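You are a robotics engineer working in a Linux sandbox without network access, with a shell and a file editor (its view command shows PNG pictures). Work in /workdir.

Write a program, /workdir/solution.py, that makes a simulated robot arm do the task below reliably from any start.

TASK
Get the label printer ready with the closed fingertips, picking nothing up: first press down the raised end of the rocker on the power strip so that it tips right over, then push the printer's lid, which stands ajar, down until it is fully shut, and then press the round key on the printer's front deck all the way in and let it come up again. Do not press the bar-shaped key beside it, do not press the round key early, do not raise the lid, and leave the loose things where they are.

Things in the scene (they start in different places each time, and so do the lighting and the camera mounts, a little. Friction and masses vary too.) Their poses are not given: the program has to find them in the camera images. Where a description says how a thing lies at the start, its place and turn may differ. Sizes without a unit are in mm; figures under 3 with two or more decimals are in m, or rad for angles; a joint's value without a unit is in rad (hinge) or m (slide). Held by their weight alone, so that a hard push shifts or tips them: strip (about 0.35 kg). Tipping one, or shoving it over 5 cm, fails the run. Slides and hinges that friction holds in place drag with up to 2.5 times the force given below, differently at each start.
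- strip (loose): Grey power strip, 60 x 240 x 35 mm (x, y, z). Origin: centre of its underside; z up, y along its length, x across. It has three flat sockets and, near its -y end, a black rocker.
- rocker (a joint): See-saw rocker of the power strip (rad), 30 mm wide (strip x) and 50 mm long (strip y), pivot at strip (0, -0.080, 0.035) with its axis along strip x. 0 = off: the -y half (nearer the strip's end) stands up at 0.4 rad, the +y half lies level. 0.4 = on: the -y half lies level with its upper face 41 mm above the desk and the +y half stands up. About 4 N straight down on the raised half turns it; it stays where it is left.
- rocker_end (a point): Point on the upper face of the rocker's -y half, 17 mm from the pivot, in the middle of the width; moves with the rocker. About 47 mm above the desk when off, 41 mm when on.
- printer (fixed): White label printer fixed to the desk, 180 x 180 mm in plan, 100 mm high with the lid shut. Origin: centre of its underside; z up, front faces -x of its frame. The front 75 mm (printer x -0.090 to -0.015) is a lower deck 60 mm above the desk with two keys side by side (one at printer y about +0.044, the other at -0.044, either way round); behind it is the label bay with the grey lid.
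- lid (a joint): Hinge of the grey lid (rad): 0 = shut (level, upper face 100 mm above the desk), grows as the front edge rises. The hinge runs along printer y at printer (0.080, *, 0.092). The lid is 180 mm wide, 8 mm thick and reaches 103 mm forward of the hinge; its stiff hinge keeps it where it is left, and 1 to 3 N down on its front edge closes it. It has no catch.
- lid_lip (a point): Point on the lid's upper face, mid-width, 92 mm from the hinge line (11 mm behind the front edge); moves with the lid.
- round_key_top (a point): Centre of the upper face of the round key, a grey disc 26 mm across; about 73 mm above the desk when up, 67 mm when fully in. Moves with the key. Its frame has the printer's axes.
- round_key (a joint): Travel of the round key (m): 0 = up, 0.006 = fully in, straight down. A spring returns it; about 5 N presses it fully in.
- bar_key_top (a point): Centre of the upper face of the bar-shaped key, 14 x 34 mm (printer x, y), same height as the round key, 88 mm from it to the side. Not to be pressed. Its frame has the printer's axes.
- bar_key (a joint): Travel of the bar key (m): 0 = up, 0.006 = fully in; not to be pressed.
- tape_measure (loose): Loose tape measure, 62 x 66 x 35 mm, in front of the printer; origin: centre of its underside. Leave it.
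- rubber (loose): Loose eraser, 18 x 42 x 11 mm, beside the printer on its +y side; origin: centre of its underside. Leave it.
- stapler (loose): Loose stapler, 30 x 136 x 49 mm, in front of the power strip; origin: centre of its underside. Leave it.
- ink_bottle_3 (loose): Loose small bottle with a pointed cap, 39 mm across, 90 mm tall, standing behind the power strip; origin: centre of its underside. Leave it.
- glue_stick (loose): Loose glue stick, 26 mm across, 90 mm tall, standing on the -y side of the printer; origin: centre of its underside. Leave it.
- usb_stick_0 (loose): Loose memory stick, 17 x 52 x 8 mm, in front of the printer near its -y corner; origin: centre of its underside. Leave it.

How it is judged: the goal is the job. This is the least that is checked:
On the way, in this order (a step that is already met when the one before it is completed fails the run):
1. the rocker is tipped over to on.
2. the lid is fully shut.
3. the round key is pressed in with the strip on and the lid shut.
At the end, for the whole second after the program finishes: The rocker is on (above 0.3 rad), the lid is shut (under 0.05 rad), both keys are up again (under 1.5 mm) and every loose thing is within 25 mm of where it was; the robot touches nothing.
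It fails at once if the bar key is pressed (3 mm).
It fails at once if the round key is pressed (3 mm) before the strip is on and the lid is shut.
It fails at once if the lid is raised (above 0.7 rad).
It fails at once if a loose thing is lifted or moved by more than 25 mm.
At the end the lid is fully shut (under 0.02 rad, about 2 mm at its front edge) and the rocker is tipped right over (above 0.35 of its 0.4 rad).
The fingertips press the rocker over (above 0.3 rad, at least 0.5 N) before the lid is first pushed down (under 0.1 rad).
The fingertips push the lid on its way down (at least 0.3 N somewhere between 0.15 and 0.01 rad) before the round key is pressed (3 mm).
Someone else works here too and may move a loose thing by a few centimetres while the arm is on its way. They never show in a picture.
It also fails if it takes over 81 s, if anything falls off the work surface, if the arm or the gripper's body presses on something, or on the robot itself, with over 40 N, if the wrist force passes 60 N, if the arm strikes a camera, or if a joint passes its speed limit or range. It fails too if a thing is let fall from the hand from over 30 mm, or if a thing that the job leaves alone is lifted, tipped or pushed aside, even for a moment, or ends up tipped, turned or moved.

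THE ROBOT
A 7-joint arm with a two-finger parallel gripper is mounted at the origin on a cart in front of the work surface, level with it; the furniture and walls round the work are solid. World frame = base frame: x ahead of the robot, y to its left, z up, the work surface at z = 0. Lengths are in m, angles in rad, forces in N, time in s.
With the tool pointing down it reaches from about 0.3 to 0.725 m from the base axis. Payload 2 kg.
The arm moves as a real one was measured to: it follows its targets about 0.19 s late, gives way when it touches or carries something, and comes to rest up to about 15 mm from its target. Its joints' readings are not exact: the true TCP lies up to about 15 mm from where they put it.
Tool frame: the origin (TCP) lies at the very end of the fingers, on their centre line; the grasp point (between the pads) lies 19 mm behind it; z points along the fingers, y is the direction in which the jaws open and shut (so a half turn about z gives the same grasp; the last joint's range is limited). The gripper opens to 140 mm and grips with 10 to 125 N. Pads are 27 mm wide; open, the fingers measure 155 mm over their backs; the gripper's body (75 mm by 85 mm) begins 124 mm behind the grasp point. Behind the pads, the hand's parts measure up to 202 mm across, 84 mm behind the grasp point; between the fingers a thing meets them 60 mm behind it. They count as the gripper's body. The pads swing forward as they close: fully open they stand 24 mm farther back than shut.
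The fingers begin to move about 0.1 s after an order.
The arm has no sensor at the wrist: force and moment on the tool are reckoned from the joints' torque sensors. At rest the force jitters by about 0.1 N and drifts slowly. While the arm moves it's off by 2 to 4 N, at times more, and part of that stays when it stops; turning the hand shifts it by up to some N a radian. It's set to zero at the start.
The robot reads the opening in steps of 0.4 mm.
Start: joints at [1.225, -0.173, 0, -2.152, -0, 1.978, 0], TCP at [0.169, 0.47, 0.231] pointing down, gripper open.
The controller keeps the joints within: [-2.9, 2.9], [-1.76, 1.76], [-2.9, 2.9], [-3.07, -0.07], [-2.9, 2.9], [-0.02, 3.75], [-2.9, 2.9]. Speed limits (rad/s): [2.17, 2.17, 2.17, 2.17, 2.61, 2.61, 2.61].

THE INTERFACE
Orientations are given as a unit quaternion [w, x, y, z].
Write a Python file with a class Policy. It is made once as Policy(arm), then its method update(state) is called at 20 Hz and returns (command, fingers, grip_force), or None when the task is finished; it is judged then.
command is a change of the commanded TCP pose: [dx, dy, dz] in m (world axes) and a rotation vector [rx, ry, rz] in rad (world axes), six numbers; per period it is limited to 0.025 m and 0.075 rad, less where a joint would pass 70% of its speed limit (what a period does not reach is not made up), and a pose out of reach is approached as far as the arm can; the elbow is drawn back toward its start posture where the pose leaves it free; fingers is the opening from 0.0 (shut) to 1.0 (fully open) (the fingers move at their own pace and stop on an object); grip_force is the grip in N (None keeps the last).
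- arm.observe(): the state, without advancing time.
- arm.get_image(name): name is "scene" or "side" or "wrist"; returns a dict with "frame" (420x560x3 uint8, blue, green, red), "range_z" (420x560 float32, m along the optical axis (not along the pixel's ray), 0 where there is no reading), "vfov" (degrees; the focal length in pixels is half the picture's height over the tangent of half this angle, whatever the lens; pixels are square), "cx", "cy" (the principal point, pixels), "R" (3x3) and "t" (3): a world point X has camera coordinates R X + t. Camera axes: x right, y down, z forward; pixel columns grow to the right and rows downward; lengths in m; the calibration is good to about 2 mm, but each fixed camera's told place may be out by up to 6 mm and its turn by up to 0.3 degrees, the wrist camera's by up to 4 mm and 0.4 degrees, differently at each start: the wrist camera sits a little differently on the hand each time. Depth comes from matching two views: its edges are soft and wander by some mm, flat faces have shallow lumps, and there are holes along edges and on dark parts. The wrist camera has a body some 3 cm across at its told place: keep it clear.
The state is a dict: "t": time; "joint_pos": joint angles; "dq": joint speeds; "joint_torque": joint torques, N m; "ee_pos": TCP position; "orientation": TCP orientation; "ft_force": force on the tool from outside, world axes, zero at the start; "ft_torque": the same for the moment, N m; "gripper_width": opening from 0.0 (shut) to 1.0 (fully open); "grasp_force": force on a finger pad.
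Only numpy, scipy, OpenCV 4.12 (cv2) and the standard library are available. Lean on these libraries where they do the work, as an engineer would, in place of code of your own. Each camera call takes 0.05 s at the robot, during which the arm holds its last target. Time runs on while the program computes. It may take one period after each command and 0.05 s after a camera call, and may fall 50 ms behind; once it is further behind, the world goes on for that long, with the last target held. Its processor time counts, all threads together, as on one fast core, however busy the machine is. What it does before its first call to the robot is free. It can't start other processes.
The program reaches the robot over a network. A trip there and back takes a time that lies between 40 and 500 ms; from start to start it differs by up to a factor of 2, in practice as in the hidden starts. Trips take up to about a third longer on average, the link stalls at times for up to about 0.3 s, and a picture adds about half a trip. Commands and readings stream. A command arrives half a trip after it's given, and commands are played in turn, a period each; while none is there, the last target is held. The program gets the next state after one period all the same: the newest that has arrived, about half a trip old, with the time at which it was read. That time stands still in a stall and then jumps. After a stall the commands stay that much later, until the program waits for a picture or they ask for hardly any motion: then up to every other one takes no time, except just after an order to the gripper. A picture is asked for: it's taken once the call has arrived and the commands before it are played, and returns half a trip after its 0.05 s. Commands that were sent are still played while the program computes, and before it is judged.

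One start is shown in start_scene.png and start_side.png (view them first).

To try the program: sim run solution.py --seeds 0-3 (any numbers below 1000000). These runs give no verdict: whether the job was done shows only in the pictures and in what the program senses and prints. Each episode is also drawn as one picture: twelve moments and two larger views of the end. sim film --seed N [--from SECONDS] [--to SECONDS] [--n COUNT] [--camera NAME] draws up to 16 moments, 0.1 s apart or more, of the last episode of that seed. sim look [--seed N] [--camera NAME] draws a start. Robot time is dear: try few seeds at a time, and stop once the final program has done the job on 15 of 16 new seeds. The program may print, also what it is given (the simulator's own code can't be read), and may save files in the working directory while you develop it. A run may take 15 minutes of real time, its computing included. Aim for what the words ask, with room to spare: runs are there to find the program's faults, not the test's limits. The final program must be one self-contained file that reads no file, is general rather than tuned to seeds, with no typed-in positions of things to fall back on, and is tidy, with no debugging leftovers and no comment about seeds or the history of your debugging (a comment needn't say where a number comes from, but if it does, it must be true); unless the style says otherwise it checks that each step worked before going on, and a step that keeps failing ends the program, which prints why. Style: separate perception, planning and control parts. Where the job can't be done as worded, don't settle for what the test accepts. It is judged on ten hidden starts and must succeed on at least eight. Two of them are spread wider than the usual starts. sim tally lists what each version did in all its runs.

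View /workdir/start_scene.png

View /workdir/start_side.png

```bash
cd /workdir; ls -la; sim --help; sim run --help; sim look --help; sim film --help; nproc; python3 -c "import numpy, scipy, cv2; print(numpy.__version__, scipy.__version__, cv2.__version__)"; python3 -c "import matplotlib"
```

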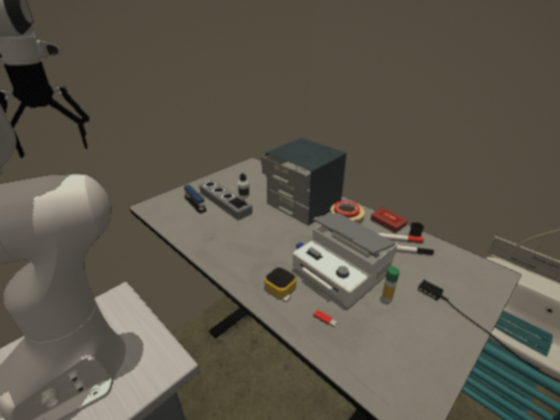

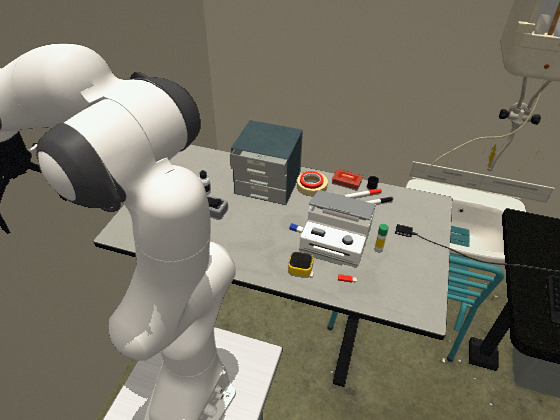

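```text
total 624
drwxr-xr-x  3 agent agent   4096 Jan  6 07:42 .
drwxr-xr-x 23 root  root    4096 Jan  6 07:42 ..
drwxr-xr-x  2 agent agent   4096 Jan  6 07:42 pics
-rw-r--r--  1 agent agent 257189 Jan  1  1970 start_scene.png
-rw-r--r--  1 agent agent 364726 Jan  1  1970 start_side.png
usage: sim [-h] {run,look,film,tally} ...

positional arguments:
  {run,look,film,tally}

options:
  -h, --help            show this help message and exit
usage: sim run [-h] [--seeds SEEDS] [--film] program

positional arguments:
  program

options:
  -h, --help     show this help message and exit
  --seeds SEEDS
  --film
usage: sim look [-h] [--seed SEED] [--camera CAMERA]

options:
  -h, --help       show this help message and exit
  --seed SEED
  --camera CAMERA
usage: sim film [-h] [--seed SEED] [--from START] [--to STOP] [--n N]
                [--camera CAMERA]

options:
  -h, --help       show this help message and exit
  --seed SEED
  --from START
  --to STOP
  --n N
  --camera CAMERA
4
2.3.5 1.16.1 4.12.0
Traceback (most recent call last):
  File "<string>", line 1, in <module>
    import matplotlib
ModuleNotFoundError: No module named 'matplotlib'
```

```bash
cd /workdir; for s in 1 2 3; do sim look --seed $s; done; sim look --seed 1 --camera wrist; ls pics; sim tally
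```

```text
picture: /workdir/pics/look_1.png
picture: /workdir/pics/look_2.png
picture: /workdir/pics/look_3.png
picture: /workdir/pics/look_4.png
look_1.png
look_2.png
look_3.png
look_4.png
no runs yet
```

View /workdir/pics/look_1.png

View /workdir/pics/look_2.png

View /workdir/pics/look_3.png

View /workdir/pics/look_4.png

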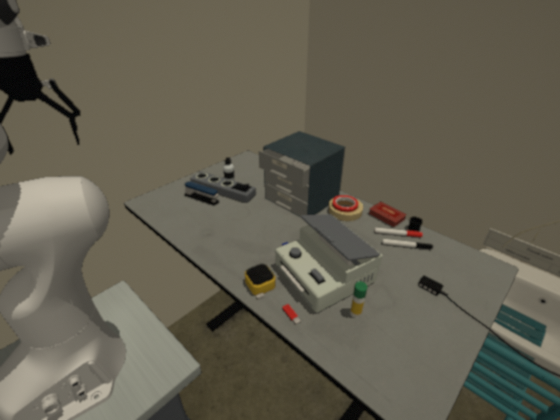

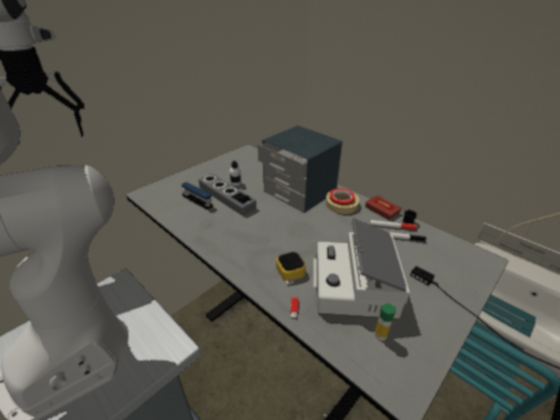

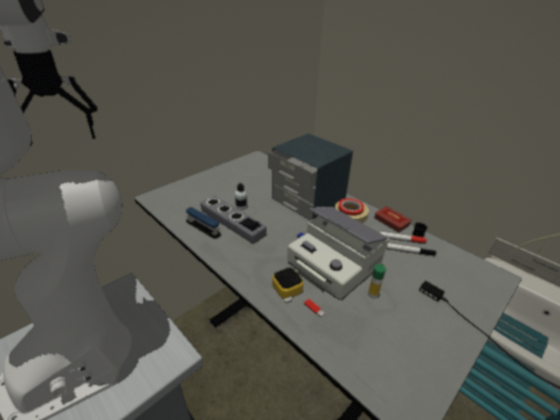

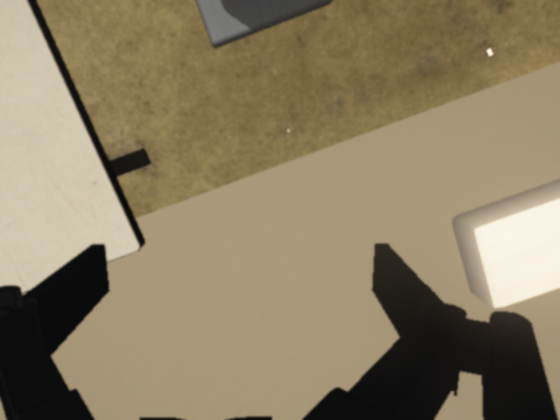

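```bash
cd /workdir; mkdir -p dev data; cat > dev/cap0.py <<'E'
import numpy as np, pickle, time
class Policy:
    def __init__(s, arm):
        s.arm=arm; s.n=0; s.d={}
    def update(s, st):
        if s.n==0:
            print(st)
            for c in ('scene','side','wrist'):
                s.d[c]=s.arm.get_image(c); print(c, s.arm.observe()['t'])
            s.d['st']=st
        s.n+=1
        if s.n<40: 
            print(round(st['t'],3), st['gripper_width'], st['ee_pos'])
            return np.zeros(6),0.0,40
        s.d['wrist2']=s.arm.get_image('wrist'); s.d['st2']=st
        pickle.dump(s.d,open('data/cap0_%d.pkl'%int(time.time()*1000),'wb'))
        for c in ('scene','side','wrist'):
            im=s.d[c]; print(c,{k:v for k,v in im.items() if k not in('frame','range_z')}, -np.array(im['R']).T@im['t'])
        return None
E
sim run dev/cap0.py --seeds 1; ls data
```

```text
seed 1: ran (4.69 s)
  peaks (forces smoothed over 0.04 s; joint_speed as a share of its limit): {'wrist_N': 0.31, 'joint_speed': 0.0}
  printed:
    {'t': 0.0, 'joint_pos': array([ 1.22500080e+00, -1.71332639e-01,  9.83104341e-07, -2.15148343e+00,
            1.48629055e-06,  1.97835260e+00, -1.92468910e-06]), 'dq': array([-0.00145349, -0.00067414,  0.00215946,  0.00132637,  0.00122935,
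            0.00145837,  0.0007032 ]), 'joint_torque': array([-6.88412102e-03, -2.58798165e+01, -1.60992399e-01,  2.40265414e+01,
            6.70123352e-01,  2.56969870e+00,  7.97423798e-02]), 'ee_pos': array([0.16943582, 0.47030357, 0.23026055]), 'orientation': array([ 5.16413559e-04,  8.18212067e-01,  5.74915824e-01, -7.35995525e-04]), 'ft_force': array([0., 0., 0.]), 'ft_torque': array([ 0.00358179, -0.00819498,  0.00242457]), 'grasp_force': 0.0, 'gripper_width': 1.000842857142857}
    scene 0.25
    side 0.625
    wrist 1.0083
    0.0 1.000842857142857 [0.16943582 0.47030357 0.23026055]
    1.042 1.000842857142857 [0.16944195 0.47030279 0.23026154]
    1.108 1.000842857142857 [0.16943888 0.47030537 0.23026159]
    1.15 1.000842857142857 [0.16943619 0.47030677 0.23026306]
    1.208 1.000842857142857 [0.16943648 0.47030004 0.23026085]
    1.258 1.000842857142857 [0.16943389 0.47030733 0.23026466]
    1.292 1.000842857142857 [0.16944434 0.47030385 0.23026089]
    1.35 0.942942857142857 [0.16943852 0.47030278 0.23026367]
    1.383 0.885042857142857 [0.16943602 0.47030048 0.23025182]
    1.458 0.7499428571428571 [0.16943783 0.47030323 0.23025409]
    1.467 0.7361571428571428 [0.16944513 0.47029857 0.23025121]
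    1.542 0.6010571428571428 [0.16943935 0.47030049 0.23024902]
    1.592 0.5128285714285714 [0.1694367  0.470305   0.23025257]
    1.642 0.4246 [0.16943564 0.47030063 0.23025143]
    1.708 0.3060428571428571 [0.1694369  0.47030297 0.23025238]
    1.758 0.21505714285714284 [0.16943623 0.4703024  0.23025593]
    1.808 0.12682857142857143 [0.1694392  0.47030094 0.23025027]
    1.833 0.08271428571428571 [0.16943662 0.47030302 0.23024874]
    1.875 0.011028571428571428 [0.16944033 0.47030291 0.23025269]
    1.917 0.0 [0.1694394  0.47030089 0.23025269]
    2.008 0.0 [0.16943959 0.47030027 0.2302516 ]
    2.058 0.0 [0.1694412  0.47030171 0.23025516]
    2.108 0.0 [0.1694365  0.47030267 0.23025453]
    2.15 0.0 [0.16943919 0.47030796 0.2302583 ]
    2.208 0.0 [0.16944153 0.47030161 0.23025065]
    2.258 0.0 [0.16943519 0.47030112 0.23025379]
    2.308 0.0 [0.16943975 0.47030063 0.23025239]
    2.358 0.0 [0.16943617 0.47030015 0.23025365]
    2.408 0.0 [0.16943658 0.47030023 0.23025391]
    2.45 0.0 [0.16943168 0.47030476 0.23025646]
    2.508 0.0 [0.16944043 0.47030314 0.23025445]
    2.542 0.0 [0.16943716 0.47030165 0.23025274]
    2.6 0.0 [0.16944099 0.47030423 0.23025518]
    2.65 0.0 [0.16942918 0.47030483 0.23025106]
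    2.708 0.0 [0.16943668 0.47029985 0.23025142]
    2.758 0.0 [0.16943785 0.47030044 0.23025051]
    2.808 0.0 [0.16944577 0.4702981  0.23025489]
    2.85 0.0 [0.16943309 0.47030218 0.23025292]
    2.908 0.0 [0.16943591 0.47030533 0.23025286]
    scene {'vfov': 64.65694839078873, 'cx': 280.2455292848509, 'cy': 205.72458173674025, 'R': array([[ 0.68584737, -0.72773793, -0.00330015],
           [-0.41236262, -0.38488141, -0.82572597],
           [ 0.59964194,  0.56768284, -0.56406182]]), 't': array([-0.37497433,  0.30332824,  0.63381963])} [ 0.00219156 -0.51594617  0.60674199]
    side {'vfov': 50.523800932812065, 'cx': 275.30714417223527, 'cy': 208.61524896443228, 'R': array([[ 0.27144434, -0.96243322, -0.00634517],
           [-0.66584103, -0.183025  , -0.72329632],
           [ 0.69496308,  0.20055957, -0.69050863]]), 't': array([-0.17740527,  0.39926402,  1.04311793])} [-0.41092643 -0.30687271  1.00794247]
    wrist {'vfov': 55.22023796525417, 'cx': 267.83580033247296, 'cy': 208.70534678498694, 'R': array([[-9.40616635e-01,  3.39469870e-01,  7.43872318e-04],
           [ 3.30522714e-01,  9.15321306e-01,  2.30090509e-01],
           [ 7.74279130e-02,  2.16672827e-01, -9.73168950e-01]]), 't': array([-0.01327245, -0.51607373,  0.34568534])} [0.13132411 0.40197825 0.45516378]
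seed 1 drawn, picture: /workdir/pics/film_1_1.png
1 run
cap0_1799221458407.pkl
```

```bash
cd /workdir; cat > dev/util.py <<'E'
import numpy as np, cv2, pickle, glob
from scipy.spatial.transform import Rotation as Rot
np.set_printoptions(precision=4,suppress=True,linewidth=170)
def cloud(im):
    z=im['range_z']; h,w=z.shape; f=h/2/np.tan(np.radians(im['vfov'])/2)
    u,v=np.meshgrid(np.arange(w),np.arange(h))
    P=np.stack([(u-im['cx'])*z/f,(v-im['cy'])*z/f,z],-1)
    return (P-im['t'])@np.array(im['R']), z>0
def hmap(im,res=0.002,lo=-0.01,hi=0.2):
    P,ok=cloud(im); C=im['frame'][ok]; P=P[ok]
    i=((1.0-P[:,0])/res).astype(int); j=((0.6-P[:,1])/res).astype(int)
    H,W=int(0.8/res),int(1.2/res)
    m=(i>=0)&(i<H)&(j>=0)&(j<W)&(P[:,2]>-0.05)
    o=np.argsort(P[m,2]); i,j,z,C=i[m][o],j[m][o],P[m,2][o],C[m][o]
    a=np.zeros((H,W,3),np.uint8); b=a.copy()
    a[i,j]=cv2.applyColorMap((np.clip((z-lo)/(hi-lo),0,1)*255).astype(np.uint8)[:,None],cv2.COLORMAP_TURBO)[:,0]; b[i,j]=C
    return np.hstack([a,b])
def zimg(im,lo=-0.01,hi=0.2):
    P,ok=cloud(im)
    a=cv2.applyColorMap((np.clip((P[...,2]-lo)/(hi-lo),0,1)*255).astype(np.uint8),cv2.COLORMAP_TURBO); a[~ok]=0
    return np.hstack([im['frame'],a])
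def Rq(q): return Rot.from_quat(np.r_[q[1:],q[0]]).as_matrix()
E
cat > dev/v0.py <<'E'
from util import *
d=pickle.load(open(glob.glob('data/cap0*')[0],'rb'))
cv2.imwrite('pics/a.png',np.vstack([zimg(d['scene']),zimg(d['side']),zimg(d['wrist2'],0.2,0.4)]))
cv2.imwrite('pics/b.png',np.vstack([hmap(d['scene']),hmap(d['side'])]))
st=d['st2']; im=d['wrist2']; R=Rq(st['orientation'])
print(R); print(R.T@(-im['R'].T@im['t']-st['ee_pos'])); print(R.T@im['R'].T)
E
python3 dev/v0.py
```

View /workdir/pics/a.png

View /workdir/pics/b.png

```text
[[ 0.3389  0.9408 -0.0006]
 [ 0.9408 -0.3389 -0.0017]
 [-0.0018 -0.     -1.    ]]
[-0.0776 -0.0127 -0.2248]
[[ 0.0006  0.9728  0.2318]
 [-1.      0.0007 -0.0006]
 [-0.0007 -0.2318  0.9728]]
```

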